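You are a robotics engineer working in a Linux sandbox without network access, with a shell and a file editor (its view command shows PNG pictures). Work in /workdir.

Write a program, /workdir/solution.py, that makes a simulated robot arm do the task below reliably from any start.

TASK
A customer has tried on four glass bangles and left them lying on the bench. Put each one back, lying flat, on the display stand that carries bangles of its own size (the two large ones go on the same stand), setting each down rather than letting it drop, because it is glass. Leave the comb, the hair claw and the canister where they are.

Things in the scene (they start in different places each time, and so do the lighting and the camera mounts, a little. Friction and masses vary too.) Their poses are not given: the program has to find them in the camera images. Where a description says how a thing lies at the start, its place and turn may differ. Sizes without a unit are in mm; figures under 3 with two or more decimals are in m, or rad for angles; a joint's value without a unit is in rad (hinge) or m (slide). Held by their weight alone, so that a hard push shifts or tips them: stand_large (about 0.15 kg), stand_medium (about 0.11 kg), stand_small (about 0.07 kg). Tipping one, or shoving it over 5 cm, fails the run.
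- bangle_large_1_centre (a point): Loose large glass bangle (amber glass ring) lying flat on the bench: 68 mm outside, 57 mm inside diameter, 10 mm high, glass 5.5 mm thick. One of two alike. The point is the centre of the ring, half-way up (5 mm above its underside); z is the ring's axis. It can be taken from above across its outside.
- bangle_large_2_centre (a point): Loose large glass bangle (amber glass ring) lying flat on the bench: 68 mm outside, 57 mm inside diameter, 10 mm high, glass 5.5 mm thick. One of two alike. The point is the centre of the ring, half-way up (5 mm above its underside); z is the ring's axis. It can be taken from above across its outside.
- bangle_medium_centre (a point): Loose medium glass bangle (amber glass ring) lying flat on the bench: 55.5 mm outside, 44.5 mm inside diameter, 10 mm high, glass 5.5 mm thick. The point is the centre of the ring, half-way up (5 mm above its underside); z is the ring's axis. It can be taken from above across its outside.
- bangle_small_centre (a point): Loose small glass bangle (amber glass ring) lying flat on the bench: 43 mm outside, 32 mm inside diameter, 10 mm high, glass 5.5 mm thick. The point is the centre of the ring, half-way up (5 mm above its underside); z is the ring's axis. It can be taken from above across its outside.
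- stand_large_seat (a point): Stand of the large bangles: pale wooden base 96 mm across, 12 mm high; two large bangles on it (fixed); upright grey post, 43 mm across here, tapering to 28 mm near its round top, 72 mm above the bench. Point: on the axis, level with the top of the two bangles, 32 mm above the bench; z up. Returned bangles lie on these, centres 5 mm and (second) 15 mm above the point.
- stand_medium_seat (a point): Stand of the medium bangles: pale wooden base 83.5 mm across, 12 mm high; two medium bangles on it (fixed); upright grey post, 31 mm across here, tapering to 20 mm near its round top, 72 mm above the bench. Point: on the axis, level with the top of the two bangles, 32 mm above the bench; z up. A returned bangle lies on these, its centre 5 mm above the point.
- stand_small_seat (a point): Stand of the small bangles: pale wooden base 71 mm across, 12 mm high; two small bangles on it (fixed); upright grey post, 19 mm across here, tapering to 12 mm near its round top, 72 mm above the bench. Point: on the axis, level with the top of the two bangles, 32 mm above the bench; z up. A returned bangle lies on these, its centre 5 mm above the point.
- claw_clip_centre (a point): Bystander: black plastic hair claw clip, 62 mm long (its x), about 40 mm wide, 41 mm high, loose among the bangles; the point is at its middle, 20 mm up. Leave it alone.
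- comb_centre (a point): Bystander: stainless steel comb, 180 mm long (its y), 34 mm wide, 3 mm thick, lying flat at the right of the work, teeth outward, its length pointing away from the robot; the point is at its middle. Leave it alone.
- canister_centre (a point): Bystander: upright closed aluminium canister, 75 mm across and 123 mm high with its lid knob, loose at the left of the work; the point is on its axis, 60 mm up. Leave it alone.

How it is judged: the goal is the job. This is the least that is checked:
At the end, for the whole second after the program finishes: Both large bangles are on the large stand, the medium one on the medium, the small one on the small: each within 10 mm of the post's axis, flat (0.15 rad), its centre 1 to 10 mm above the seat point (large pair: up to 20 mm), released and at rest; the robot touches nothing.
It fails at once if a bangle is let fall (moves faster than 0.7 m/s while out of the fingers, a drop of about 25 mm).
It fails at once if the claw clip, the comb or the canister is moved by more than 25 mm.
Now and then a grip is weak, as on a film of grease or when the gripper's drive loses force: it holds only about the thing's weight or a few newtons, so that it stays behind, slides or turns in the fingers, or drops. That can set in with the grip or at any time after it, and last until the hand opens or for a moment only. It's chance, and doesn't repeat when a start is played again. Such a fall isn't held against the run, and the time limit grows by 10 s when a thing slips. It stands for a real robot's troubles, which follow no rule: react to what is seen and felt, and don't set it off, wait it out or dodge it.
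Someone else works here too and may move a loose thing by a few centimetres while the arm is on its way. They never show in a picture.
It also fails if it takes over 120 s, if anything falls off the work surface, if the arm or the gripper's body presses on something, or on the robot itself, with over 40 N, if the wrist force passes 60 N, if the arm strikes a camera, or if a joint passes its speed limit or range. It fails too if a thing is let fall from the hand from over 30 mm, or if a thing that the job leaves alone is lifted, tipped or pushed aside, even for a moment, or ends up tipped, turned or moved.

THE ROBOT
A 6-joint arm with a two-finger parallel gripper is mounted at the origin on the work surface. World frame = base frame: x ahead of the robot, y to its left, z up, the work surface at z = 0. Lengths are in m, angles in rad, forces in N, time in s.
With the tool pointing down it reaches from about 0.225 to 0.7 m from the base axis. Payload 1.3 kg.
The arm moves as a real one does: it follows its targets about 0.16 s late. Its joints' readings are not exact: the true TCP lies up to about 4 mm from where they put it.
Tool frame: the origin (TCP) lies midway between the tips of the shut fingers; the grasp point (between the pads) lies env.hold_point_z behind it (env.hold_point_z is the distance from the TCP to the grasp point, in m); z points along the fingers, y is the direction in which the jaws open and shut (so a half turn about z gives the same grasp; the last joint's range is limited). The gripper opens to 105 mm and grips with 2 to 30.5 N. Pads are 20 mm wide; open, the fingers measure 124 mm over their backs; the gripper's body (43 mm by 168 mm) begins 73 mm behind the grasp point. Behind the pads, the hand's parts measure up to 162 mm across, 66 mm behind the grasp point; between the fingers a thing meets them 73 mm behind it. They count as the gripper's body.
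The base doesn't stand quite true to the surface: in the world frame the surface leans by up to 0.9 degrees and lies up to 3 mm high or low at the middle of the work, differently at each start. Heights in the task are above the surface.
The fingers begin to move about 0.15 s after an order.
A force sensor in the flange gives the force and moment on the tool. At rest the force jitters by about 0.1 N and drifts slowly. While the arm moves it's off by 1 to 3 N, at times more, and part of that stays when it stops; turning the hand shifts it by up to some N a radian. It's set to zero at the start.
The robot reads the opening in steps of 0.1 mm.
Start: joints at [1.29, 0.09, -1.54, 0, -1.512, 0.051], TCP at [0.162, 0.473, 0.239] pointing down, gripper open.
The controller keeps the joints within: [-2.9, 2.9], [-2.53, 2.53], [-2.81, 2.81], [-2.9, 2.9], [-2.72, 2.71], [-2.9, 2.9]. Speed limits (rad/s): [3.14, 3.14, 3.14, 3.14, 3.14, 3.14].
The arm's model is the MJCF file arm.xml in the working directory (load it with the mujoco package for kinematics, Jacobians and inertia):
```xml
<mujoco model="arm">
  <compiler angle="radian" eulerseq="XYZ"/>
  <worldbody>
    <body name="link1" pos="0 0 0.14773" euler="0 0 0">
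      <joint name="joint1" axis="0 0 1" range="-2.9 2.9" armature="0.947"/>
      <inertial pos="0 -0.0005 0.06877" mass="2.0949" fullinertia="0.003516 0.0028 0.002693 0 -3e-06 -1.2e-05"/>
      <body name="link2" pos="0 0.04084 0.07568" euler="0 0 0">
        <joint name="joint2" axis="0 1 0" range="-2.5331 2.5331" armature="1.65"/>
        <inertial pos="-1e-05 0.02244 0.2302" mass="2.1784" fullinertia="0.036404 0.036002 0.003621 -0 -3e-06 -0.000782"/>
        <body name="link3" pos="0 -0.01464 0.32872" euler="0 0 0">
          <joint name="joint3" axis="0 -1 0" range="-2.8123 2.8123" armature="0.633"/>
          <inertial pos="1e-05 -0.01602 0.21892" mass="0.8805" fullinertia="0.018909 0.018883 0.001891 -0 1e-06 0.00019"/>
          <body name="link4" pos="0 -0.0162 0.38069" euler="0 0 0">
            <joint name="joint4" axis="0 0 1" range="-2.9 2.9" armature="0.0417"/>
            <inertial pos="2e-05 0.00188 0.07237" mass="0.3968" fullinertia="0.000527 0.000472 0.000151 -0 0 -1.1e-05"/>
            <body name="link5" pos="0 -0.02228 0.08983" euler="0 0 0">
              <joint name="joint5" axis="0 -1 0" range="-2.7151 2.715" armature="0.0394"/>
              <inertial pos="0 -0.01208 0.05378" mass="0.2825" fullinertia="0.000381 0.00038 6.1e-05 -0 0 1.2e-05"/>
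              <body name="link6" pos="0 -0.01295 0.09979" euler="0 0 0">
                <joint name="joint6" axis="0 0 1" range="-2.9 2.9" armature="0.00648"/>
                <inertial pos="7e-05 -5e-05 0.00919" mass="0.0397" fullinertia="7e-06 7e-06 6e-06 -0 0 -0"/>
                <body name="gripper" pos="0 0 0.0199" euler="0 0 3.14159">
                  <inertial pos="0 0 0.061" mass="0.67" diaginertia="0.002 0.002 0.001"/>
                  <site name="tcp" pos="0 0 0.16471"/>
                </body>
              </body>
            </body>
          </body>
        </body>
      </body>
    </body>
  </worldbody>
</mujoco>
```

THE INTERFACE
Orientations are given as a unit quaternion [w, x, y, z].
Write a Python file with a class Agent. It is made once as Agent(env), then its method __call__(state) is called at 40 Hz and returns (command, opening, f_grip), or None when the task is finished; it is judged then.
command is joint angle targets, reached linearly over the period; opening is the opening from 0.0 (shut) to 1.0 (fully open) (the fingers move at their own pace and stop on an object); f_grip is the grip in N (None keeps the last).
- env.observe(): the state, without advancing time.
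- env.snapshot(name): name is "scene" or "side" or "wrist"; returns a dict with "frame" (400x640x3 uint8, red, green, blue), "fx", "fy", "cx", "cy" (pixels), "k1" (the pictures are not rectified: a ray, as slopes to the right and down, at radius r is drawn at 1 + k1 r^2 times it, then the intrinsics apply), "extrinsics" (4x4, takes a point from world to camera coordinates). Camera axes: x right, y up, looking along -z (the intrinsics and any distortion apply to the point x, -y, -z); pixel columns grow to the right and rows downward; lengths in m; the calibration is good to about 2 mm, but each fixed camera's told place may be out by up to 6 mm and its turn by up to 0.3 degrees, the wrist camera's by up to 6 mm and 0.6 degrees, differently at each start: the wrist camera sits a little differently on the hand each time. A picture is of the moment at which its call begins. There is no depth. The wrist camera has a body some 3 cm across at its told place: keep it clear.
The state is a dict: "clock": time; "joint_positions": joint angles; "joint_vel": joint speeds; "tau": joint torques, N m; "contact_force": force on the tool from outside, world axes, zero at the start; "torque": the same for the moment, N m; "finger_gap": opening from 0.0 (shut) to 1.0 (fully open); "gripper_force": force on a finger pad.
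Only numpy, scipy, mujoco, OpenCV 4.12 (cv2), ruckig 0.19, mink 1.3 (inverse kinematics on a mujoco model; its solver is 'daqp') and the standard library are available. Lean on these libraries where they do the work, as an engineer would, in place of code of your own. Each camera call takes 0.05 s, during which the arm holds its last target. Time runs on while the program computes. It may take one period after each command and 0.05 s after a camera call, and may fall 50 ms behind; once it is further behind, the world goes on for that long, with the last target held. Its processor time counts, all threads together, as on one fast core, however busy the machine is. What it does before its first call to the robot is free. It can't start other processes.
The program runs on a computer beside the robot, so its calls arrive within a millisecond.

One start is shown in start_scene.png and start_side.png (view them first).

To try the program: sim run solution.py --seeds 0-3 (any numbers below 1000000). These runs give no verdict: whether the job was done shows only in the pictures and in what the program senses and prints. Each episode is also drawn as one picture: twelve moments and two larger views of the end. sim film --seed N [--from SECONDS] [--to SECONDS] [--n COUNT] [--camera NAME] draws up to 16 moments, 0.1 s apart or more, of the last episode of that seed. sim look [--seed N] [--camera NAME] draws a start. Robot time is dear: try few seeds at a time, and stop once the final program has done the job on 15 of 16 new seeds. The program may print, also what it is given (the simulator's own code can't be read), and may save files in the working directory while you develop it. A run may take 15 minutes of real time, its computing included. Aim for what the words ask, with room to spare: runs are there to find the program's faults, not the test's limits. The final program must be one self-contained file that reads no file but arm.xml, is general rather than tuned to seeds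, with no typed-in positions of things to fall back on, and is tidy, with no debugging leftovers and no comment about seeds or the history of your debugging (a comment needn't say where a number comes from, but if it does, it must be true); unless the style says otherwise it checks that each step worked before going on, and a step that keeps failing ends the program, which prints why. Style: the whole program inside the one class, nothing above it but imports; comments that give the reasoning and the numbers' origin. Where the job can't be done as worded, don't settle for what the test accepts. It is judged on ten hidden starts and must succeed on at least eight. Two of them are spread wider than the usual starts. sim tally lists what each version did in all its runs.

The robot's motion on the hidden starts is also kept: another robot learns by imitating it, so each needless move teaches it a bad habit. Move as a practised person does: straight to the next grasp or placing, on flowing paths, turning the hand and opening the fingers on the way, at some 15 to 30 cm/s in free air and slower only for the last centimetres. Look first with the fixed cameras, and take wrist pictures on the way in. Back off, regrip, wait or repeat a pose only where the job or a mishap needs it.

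View /workdir/start_scene.png

View /workdir/start_side.png

```bash
cd /workdir; ls -la; cat arm.xml | head -5; sim --help; sim run --help; sim look --help; sim film --help; nproc; python -V
```

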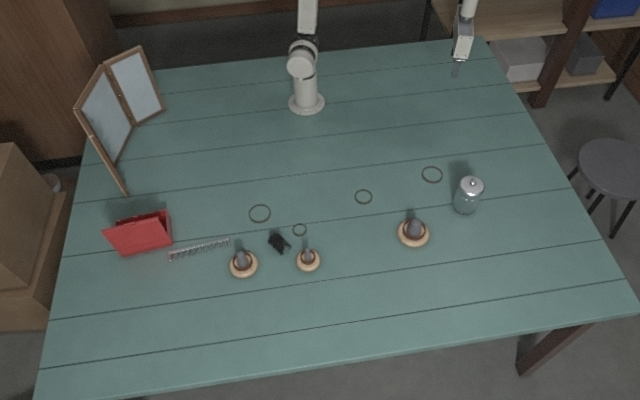

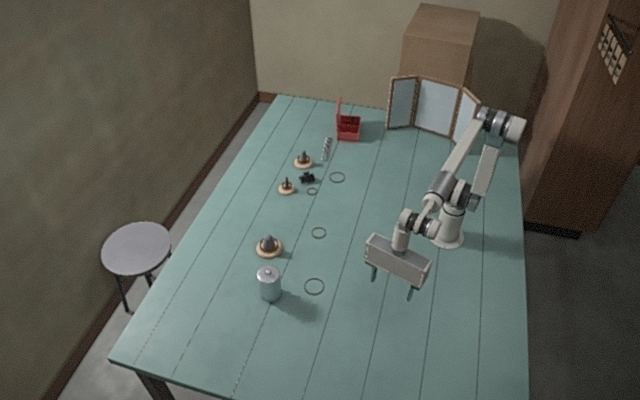

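```text
total 676
drwxr-xr-x  3 agent agent   4096 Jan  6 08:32 .
drwxr-xr-x 23 root  root    4096 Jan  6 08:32 ..
-rw-r--r--  1 agent agent   2062 Jan  1  1970 arm.xml
drwxr-xr-x  2 agent agent   4096 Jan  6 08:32 pics
-rw-r--r--  1 agent agent 313873 Jan  1  1970 start_scene.png
-rw-r--r--  1 agent agent 356545 Jan  1  1970 start_side.png
<mujoco model="arm">
  <compiler angle="radian" eulerseq="XYZ"/>
  <worldbody>
    <body name="link1" pos="0 0 0.14773" euler="0 0 0">
      <joint name="joint1" axis="0 0 1" range="-2.9 2.9" armature="0.947"/>
usage: sim [-h] {run,look,film,tally} ...

positional arguments:
  {run,look,film,tally}

options:
  -h, --help            show this help message and exit
usage: sim run [-h] [--seeds SEEDS] [--film] program

positional arguments:
  program

options:
  -h, --help     show this help message and exit
  --seeds SEEDS
  --film
usage: sim look [-h] [--seed SEED] [--camera CAMERA]

options:
  -h, --help       show this help message and exit
  --seed SEED
  --camera CAMERA
usage: sim film [-h] [--seed SEED] [--from START] [--to STOP] [--n N]
                [--camera CAMERA]

options:
  -h, --help       show this help message and exit
  --seed SEED
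  --from START
  --to STOP
  --n N
  --camera CAMERA
4
Python 3.13.15
```

```bash
cd /workdir; for s in 1 2 3 4 5 6; do sim look --seed $s --camera scene; done; sim look --seed 1 --camera wrist; ls pics; sim tally
```

```text
picture: /workdir/pics/look_1.png
picture: /workdir/pics/look_2.png
picture: /workdir/pics/look_3.png
picture: /workdir/pics/look_4.png
picture: /workdir/pics/look_5.png
picture: /workdir/pics/look_6.png
picture: /workdir/pics/look_7.png
look_1.png
look_2.png
look_3.png
look_4.png
look_5.png
look_6.png
look_7.png
no runs yet
```

```bash
cd /workdir; python -c "
import cv2,numpy as np
I=[cv2.imread(f'pics/look_{i}.png') for i in range(1,8)]
print([i.shape for i in I])
cv2.imwrite('m.png',np.vstack([np.hstack(I[i:i+2]) for i in (0,2,4)]))"
```

View /workdir/m.png

View /workdir/pics/look_7.png

```text
[(400, 640, 3), (400, 640, 3), (400, 640, 3), (400, 640, 3), (400, 640, 3), (400, 640, 3), (400, 640, 3)]
```

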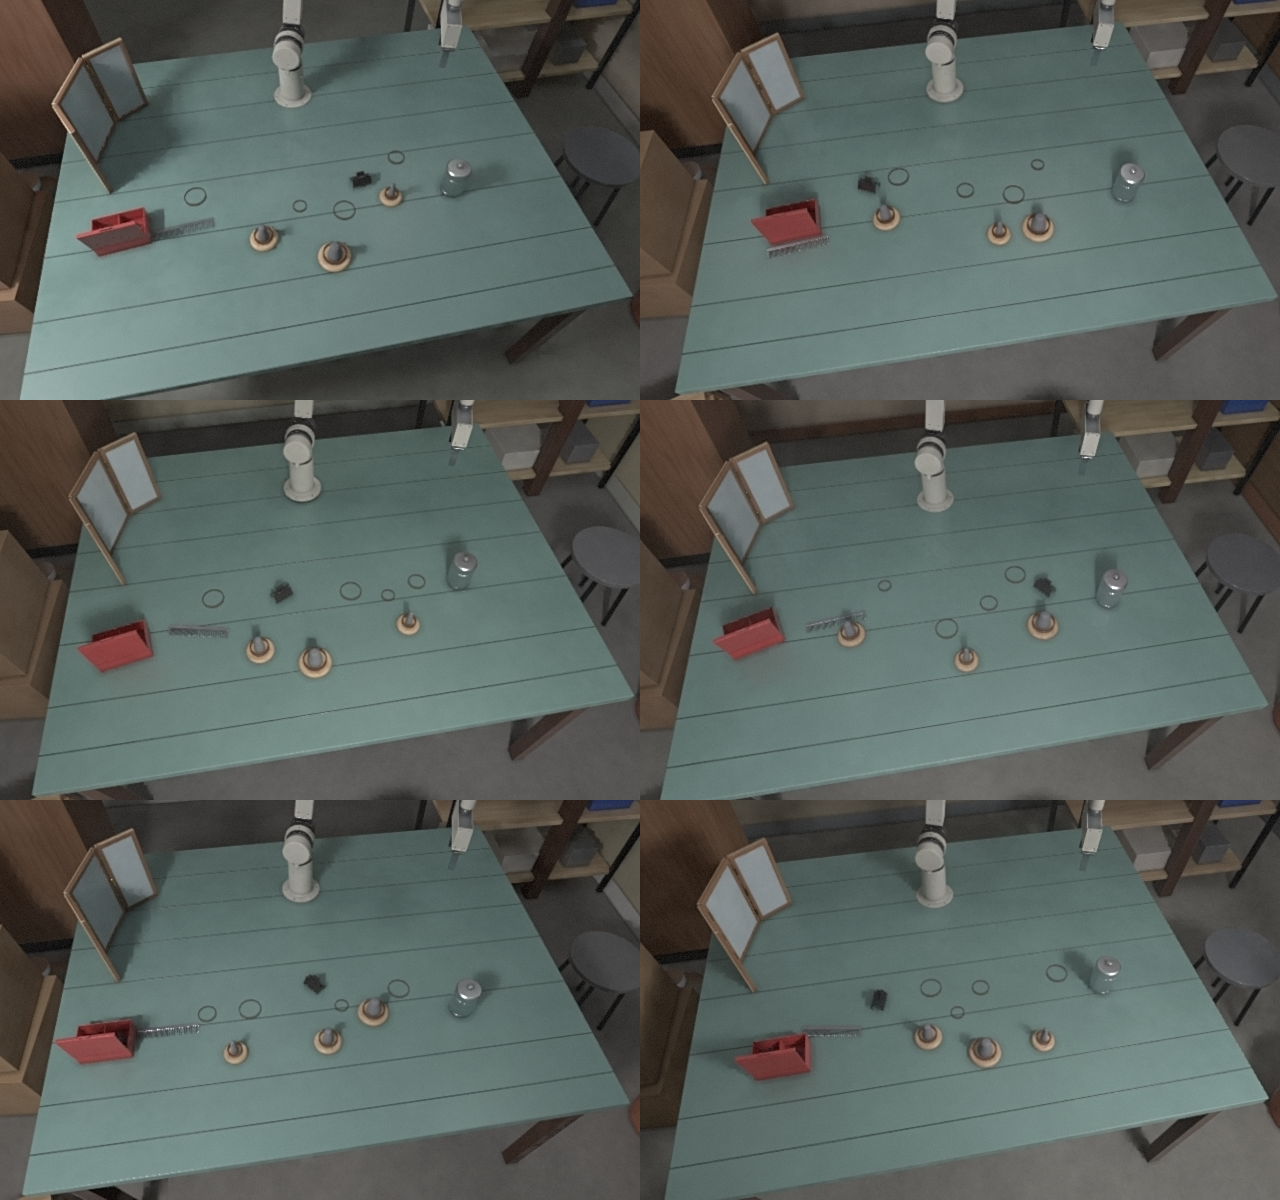

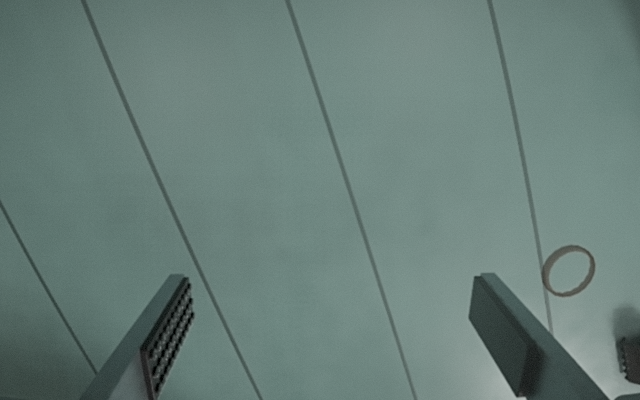

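```bash
cd /workdir; mkdir -p d; cat > c0.py <<'E'
import numpy as np, pickle, os, time
class Agent:
    def __init__(s, env):
        s.env=env
    def __call__(s, st):
        e=s.env
        d={n:e.snapshot(n) for n in ('scene','side','wrist')}
        d['st']=st; d['hp']=e.hold_point_z
        k=len([f for f in os.listdir('d') if f.startswith('s')])
        pickle.dump(d,open(f'd/s{k}.pkl','wb'))
        print(k,e.hold_point_z,[a for a in dir(e) if a[0]!='_'])
        return None
E
sim run c0.py --seeds 0-11; python -c "
import pickle,numpy as np
np.set_printoptions(precision=4,suppress=True)
for k in range(2):
  d=pickle.load(open(f'd/s{k}.pkl','rb'))
  print(d['st'])
  for n in ('scene','side','wrist'):
    print(n,{a:b for a,b in d[n].items() if a not in('frame','extrinsics')});print(np.linalg.inv(d[n]['extrinsics']))
"
```

```text
seed 0: ran (1.45 s)
  peaks (forces smoothed over 0.04 s; joint_speed as a share of its limit): {'wrist_N': 0.02, 'joint_speed': 0.0}
  printed:
    3 0.0115 ['Unreachable', 'hold_point_z', 'observe', 'snapshot']
seed 1: ran (1.45 s)
  peaks (forces smoothed over 0.04 s; joint_speed as a share of its limit): {'wrist_N': 0.02, 'joint_speed': 0.0}
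  printed:
    1 0.0115 ['Unreachable', 'hold_point_z', 'observe', 'snapshot']
seed 2: ran (1.45 s)
  peaks (forces smoothed over 0.04 s; joint_speed as a share of its limit): {'wrist_N': 0.01, 'joint_speed': 0.0}
  printed:
    2 0.0115 ['Unreachable', 'hold_point_z', 'observe', 'snapshot']
seed 3: ran (1.45 s)
  peaks (forces smoothed over 0.04 s; joint_speed as a share of its limit): {'wrist_N': 0.02, 'joint_speed': 0.0}
  printed:
    0 0.0115 ['Unreachable', 'hold_point_z', 'observe', 'snapshot']
seed 4: ran (1.45 s)
  peaks (forces smoothed over 0.04 s; joint_speed as a share of its limit): {'wrist_N': 0.02, 'joint_speed': 0.0}
  printed:
    4 0.0115 ['Unreachable', 'hold_point_z', 'observe', 'snapshot']
seed 5: ran (1.45 s)
  peaks (forces smoothed over 0.04 s; joint_speed as a share of its limit): {'wrist_N': 0.02, 'joint_speed': 0.0}
  printed:
    5 0.0115 ['Unreachable', 'hold_point_z', 'observe', 'snapshot']
seed 6: ran (1.45 s)
  peaks (forces smoothed over 0.04 s; joint_speed as a share of its limit): {'wrist_N': 0.01, 'joint_speed': 0.0}
  printed:
    6 0.0115 ['Unreachable', 'hold_point_z', 'observe', 'snapshot']
seed 7: ran (1.45 s)
  peaks (forces smoothed over 0.04 s; joint_speed as a share of its limit): {'wrist_N': 0.02, 'joint_speed': 0.0}
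  printed:
    7 0.0115 ['Unreachable', 'hold_point_z', 'observe', 'snapshot']
seed 8: ran (1.45 s)
  peaks (forces smoothed over 0.04 s; joint_speed as a share of its limit): {'wrist_N': 0.02, 'joint_speed': 0.0}
  printed:
    9 0.0115 ['Unreachable', 'hold_point_z', 'observe', 'snapshot']
seed 9: ran (1.45 s)
  peaks (forces smoothed over 0.04 s; joint_speed as a share of its limit): {'wrist_N': 0.01, 'joint_speed': 0.0}
  printed:
    8 0.0115 ['Unreachable', 'hold_point_z', 'observe', 'snapshot']
seed 10: ran (1.45 s)
  peaks (forces smoothed over 0.04 s; joint_speed as a share of its limit): {'wrist_N': 0.01, 'joint_speed': 0.0}
  printed:
    10 0.0115 ['Unreachable', 'hold_point_z', 'observe', 'snapshot']
seed 11: ran (1.45 s)
  peaks (forces smoothed over 0.04 s; joint_speed as a share of its limit): {'wrist_N': 0.02, 'joint_speed': 0.0}
  printed:
    11 0.0115 ['Unreachable', 'hold_point_z', 'observe', 'snapshot']
12 run
{'clock': 0.0, 'joint_positions': array([ 1.2905,  0.0909, -1.5419,  0.0001, -1.5115,  0.0505]), 'joint_vel': array([-0.002 ,  0.0018,  0.0018,  0.0021, -0.0019, -0.002 ]), 'tau': array([  0.1296, -11.9012,   8.217 ,  -0.3163,  -0.0131,  -0.0036]), 'contact_force': array([0., 0., 0.]), 'torque': array([-0.0065,  0.001 ,  0.0049]), 'gripper_force': 0.0, 'finger_gap': 1.00009518370455}
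scene {'fx': 458.2801389279479, 'fy': 458.2801389279479, 'cx': 325.1059336006877, 'cy': 190.83620176539443, 'k1': -0.026186404779909588}
[[ 0.1576 -0.8189  0.5519  1.2719]
 [ 0.9875  0.1297 -0.0895 -0.1193]
 [ 0.0017  0.5591  0.8291  1.1992]
 [ 0.      0.      0.      1.    ]]
side {'fx': 457.0484893124675, 'fy': 457.0484893124675, 'cx': 317.34092571783634, 'cy': 198.75938927145685, 'k1': -0.11529462126780786}
[[-0.9623  0.1751 -0.208   0.1267]
 [-0.2718 -0.6403  0.7185  1.2576]
 [-0.0074  0.748   0.6637  1.247 ]
 [ 0.      0.      0.      1.    ]]
wrist {'fx': 431.8638759410023, 'fy': 431.8638759410023, 'cx': 313.2335007775129, 'cy': 203.77742935626654, 'k1': -0.10940797563105888}
[[ 0.9456  0.3102  0.098   0.178 ]
 [-0.3253  0.9017  0.285   0.5534]
 [-0.     -0.3013  0.9535  0.3818]
 [ 0.      0.      0.      1.    ]]
{'clock': 0.0, 'joint_positions': array([ 1.2905,  0.0909, -1.5398,  0.0001, -1.5115,  0.0505]), 'joint_vel': array([-0.0006,  0.0009, -0.0035,  0.0004,  0.0054,  0.0034]), 'tau': array([ -0.091 , -11.7022,  10.1888,  -0.374 ,   0.0217,   0.0237]), 'contact_force': array([0., 0., 0.]), 'torque': array([0.0082, 0.0055, 0.0031]), 'gripper_force': 0.0, 'finger_gap': 1.00009518370455}
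scene {'fx': 458.2801389279479, 'fy': 458.2801389279479, 'cx': 325.1059336006877, 'cy': 190.83620176539443, 'k1': -0.026186404779909588}
[[ 0.1875 -0.7925  0.5803  1.2884]
 [ 0.9823  0.1491 -0.1138 -0.1253]
 [ 0.0036  0.5913  0.8064  1.1554]
 [ 0.      0.      0.      1.    ]]
side {'fx': 457.0484893124675, 'fy': 457.0484893124675, 'cx': 317.34092571783634, 'cy': 198.75938927145685, 'k1': -0.11529462126780786}
[[-0.9685  0.1682 -0.1837  0.181 ]
 [-0.249  -0.6637  0.7053  1.2545]
 [-0.0033  0.7288  0.6847  1.266 ]
 [ 0.      0.      0.      1.    ]]
wrist {'fx': 431.8638759410023, 'fy': 431.8638759410023, 'cx': 313.2335007775129, 'cy': 203.77742935626654, 'k1': -0.10940797563105888}
[[ 0.9456  0.3103  0.0975  0.1781]
 [-0.3253  0.9023  0.283   0.5537]
 [-0.0001 -0.2993  0.9541  0.383 ]
 [ 0.      0.      0.      1.    ]]
```

```bash
cd /workdir; cd d; mv s0.pkl t; mv s3.pkl s0.pkl; mv t s3.pkl; mv s8.pkl t; mv s9.pkl s8.pkl; mv t s9.pkl; cd ..; cat > u.py <<'E'
import pickle,numpy as np,cv2,mujoco
np.set_printoptions(precision=4,suppress=True,linewidth=160)
m=mujoco.MjModel.from_xml_path('arm.xml');D=mujoco.MjData(m)
def fk(q):
    D.qpos[:]=q;mujoco.mj_kinematics(m,D);T=np.eye(4);T[:3,:3]=D.site_xmat[0].reshape(3,3);T[:3,3]=D.site_xpos[0];return T
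def proj(c,P):
    E=c['extrinsics'];p=P@E[:3,:3].T+E[:3,3];x=p[...,0]/-p[...,2];y=p[...,1]/p[...,2];k=1+c['k1']*(x*x+y*y)
    return np.stack([c['fx']*x*k+c['cx'],c['fy']*y*k+c['cy']],-1)
def top(c,z=.005,res=.001):
    X,Y=np.meshgrid(np.arange(.15,.8,res),np.arange(-.55,.55,res),indexing='ij')
    uv=proj(c,np.stack([X,Y,X*0+z],-1)).astype('f')
    return cv2.remap(c['frame'],uv[...,0],uv[...,1],cv2.INTER_CUBIC)
def load(k): return pickle.load(open(f'd/s{k}.pkl','rb'))
E
python -c "
from u import *
for k in range(4):
  d=load(k);T=fk(d['st']['joint_positions']);print(np.linalg.inv(T)@np.linalg.inv(d['wrist']['extrinsics']))
print(T)
cv2.imwrite('m.png',np.vstack([np.hstack([top(load(k)[n]) for n in ('scene','side')]) for k in (0,4)])[...,::-1])
cv2.imwrite('m2.png',np.vstack([np.hstack([top(load(k+j)['scene'],res=.002) for j in range(3)]) for k in (0,3,6,9)])[...,::-1])
"
```

View /workdir/m.png

View /workdir/m2.png

```text
[[-0.0005  0.9543  0.2988  0.0814]
 [ 1.      0.0005  0.0002 -0.0114]
 [ 0.      0.2988 -0.9543 -0.1448]
 [ 0.      0.      0.      1.    ]]
[[-0.0005  0.9543  0.2987  0.0815]
 [ 1.      0.0005  0.0002 -0.0114]
 [ 0.      0.2987 -0.9543 -0.1448]
 [ 0.      0.      0.      1.    ]]
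[[-0.0005  0.9544  0.2987  0.0815]
 [ 1.      0.0005  0.0002 -0.0114]
 [ 0.      0.2987 -0.9544 -0.1448]
 [ 0.      0.      0.      1.    ]]
[[-0.0005  0.9543  0.2988  0.0814]
 [ 1.      0.0005  0.0002 -0.0114]
 [ 0.      0.2988 -0.9543 -0.1448]
 [ 0.      0.      0.      1.    ]]
[[ 0.3248  0.9458 -0.0009  0.1622]
 [ 0.9458 -0.3248 -0.0026  0.4723]
 [-0.0027  0.     -1.      0.2372]
 [ 0.      0.      0.      1.    ]]
```

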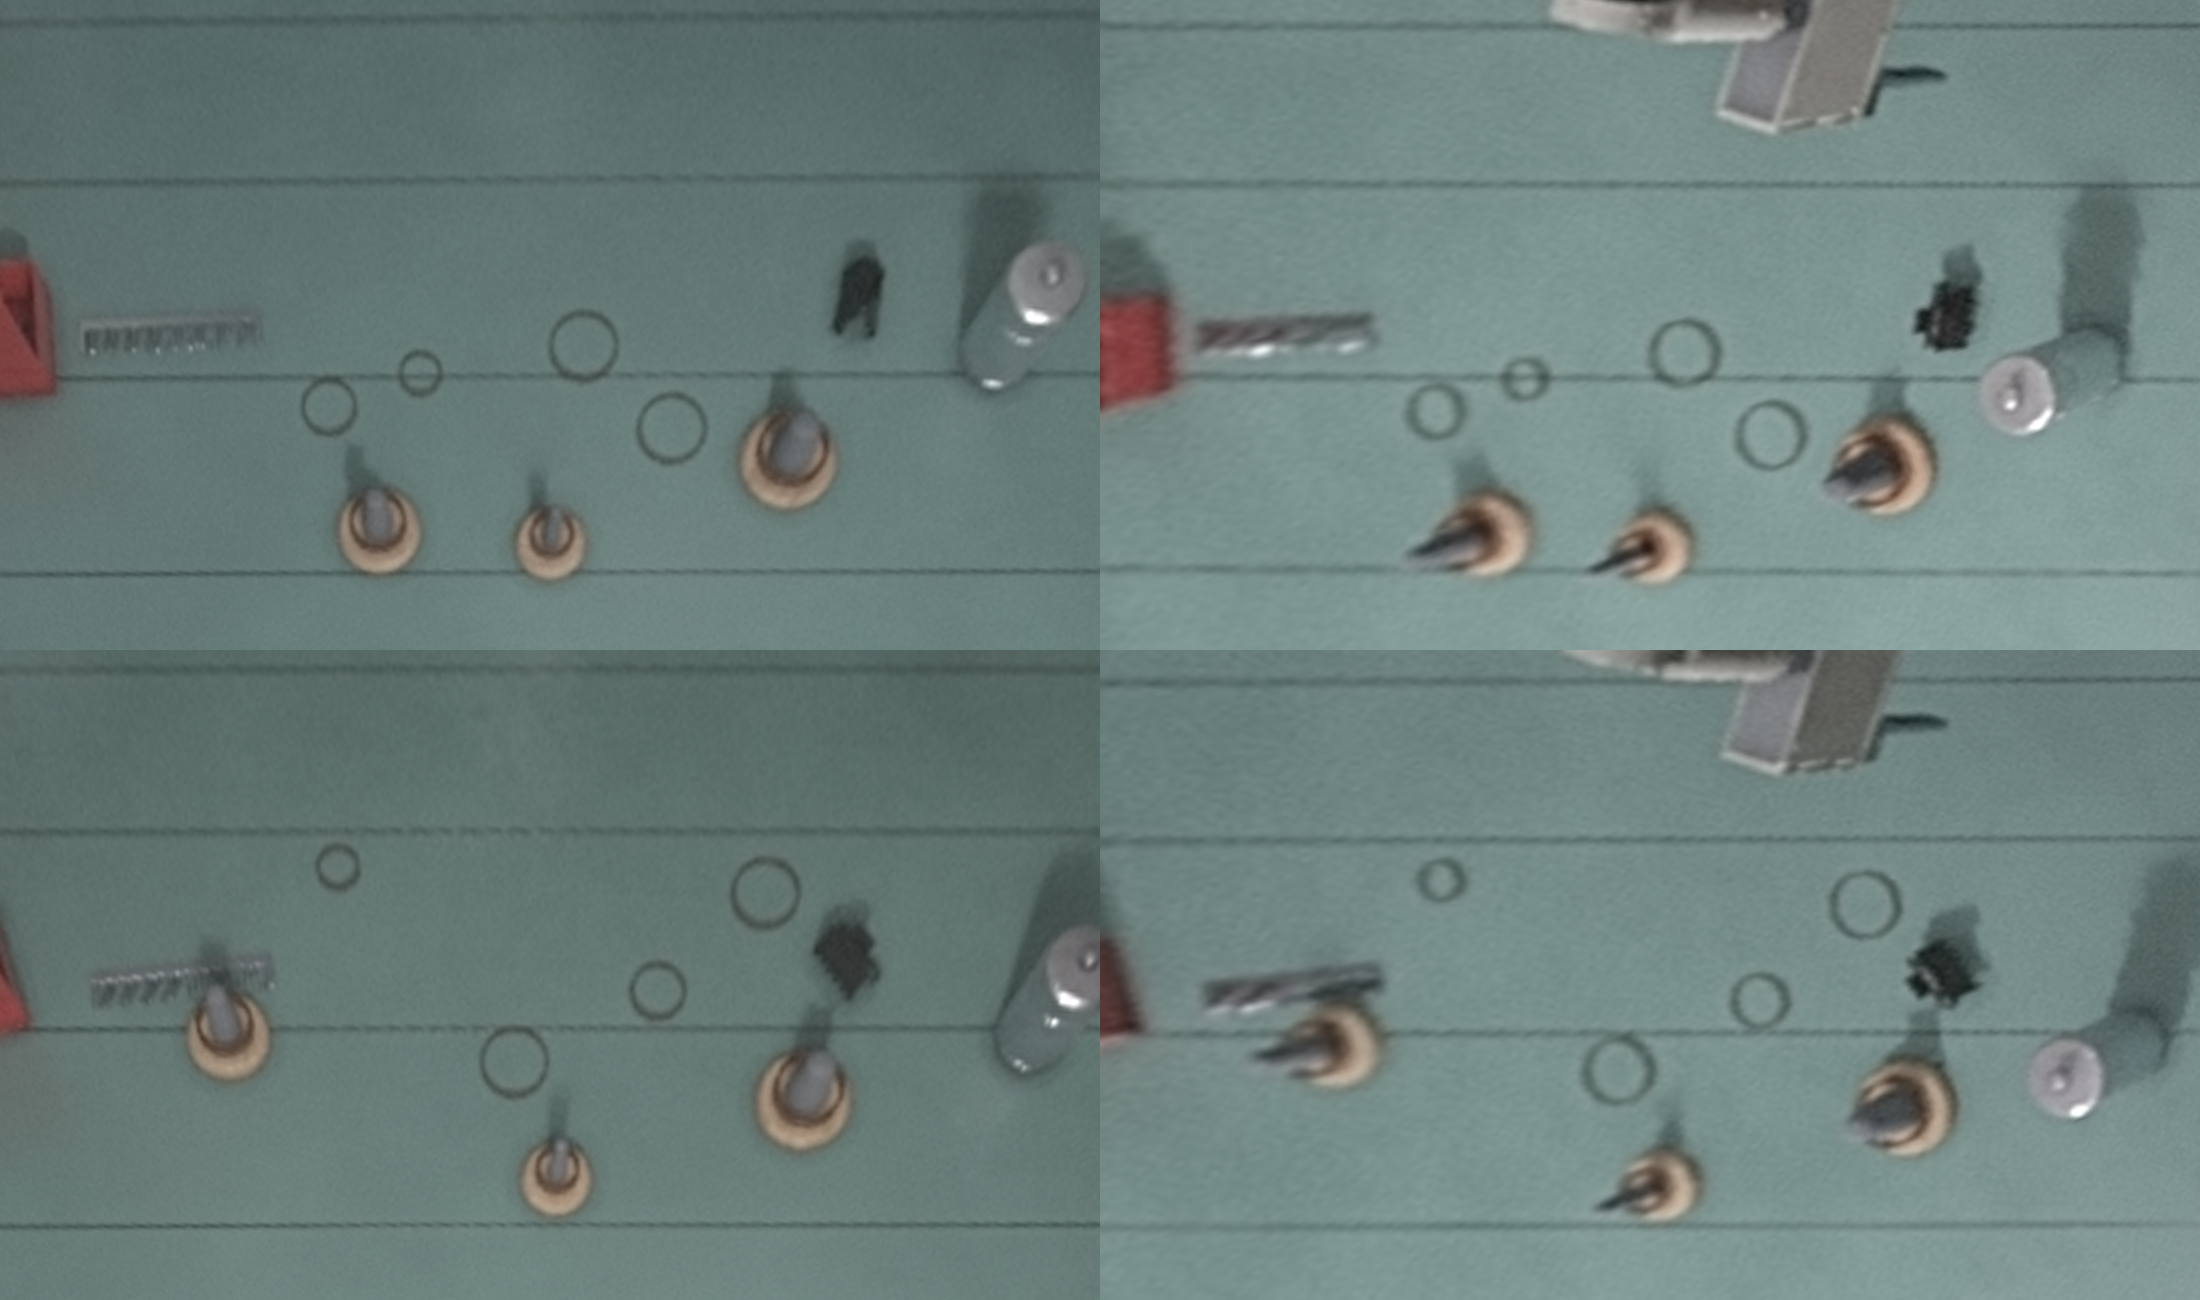

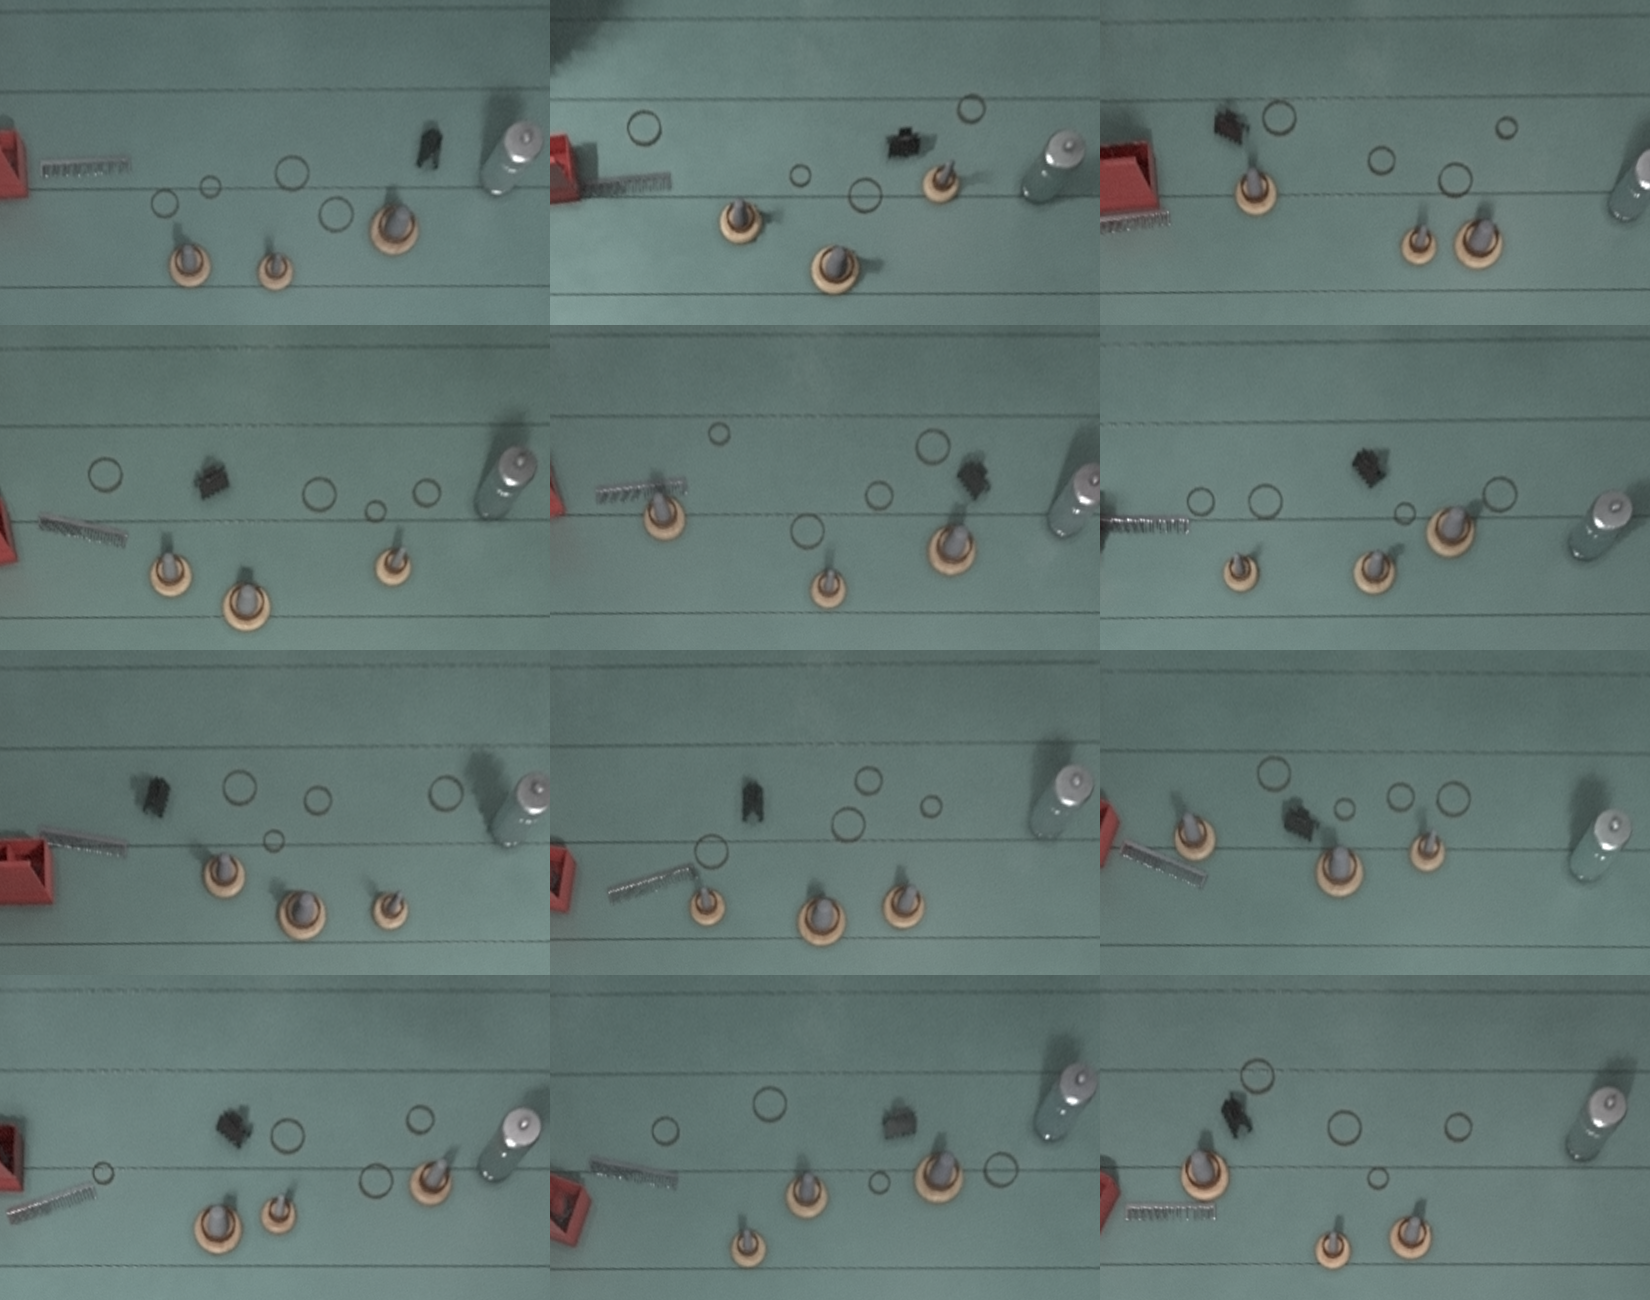

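```bash
cd /workdir; python -c "
from u import *
R=[]
for k in range(6):
  d=load(k);c=d['wrist'];T=fk(d['st']['joint_positions'])
  im=c['frame'];a=[]
  for s,x0 in((-1,110),(1,440)):
    z=cv2.resize(im[250:350,x0:x0+110],None,fx=4,fy=4,interpolation=cv2.INTER_CUBIC)
    z=np.clip(z*1.6,0,255).astype('u1')
    for p in [(x,s*y,0) for x in(-.01,.01) for y in (.0525,.062)]:
      uv=proj(c,T[:3,:3]@p+T[:3,3]);cv2.circle(z,tuple(((uv-[x0,250]+.5)*4).astype(int).tolist()),2,(255,0,0),-1)
    a.append(z)
  R.append(np.hstack(a))
cv2.imwrite('m.png',np.vstack([np.hstack(R[i:i+2]) for i in (0,2,4)])[...,::-1])
"
```

View /workdir/m.png

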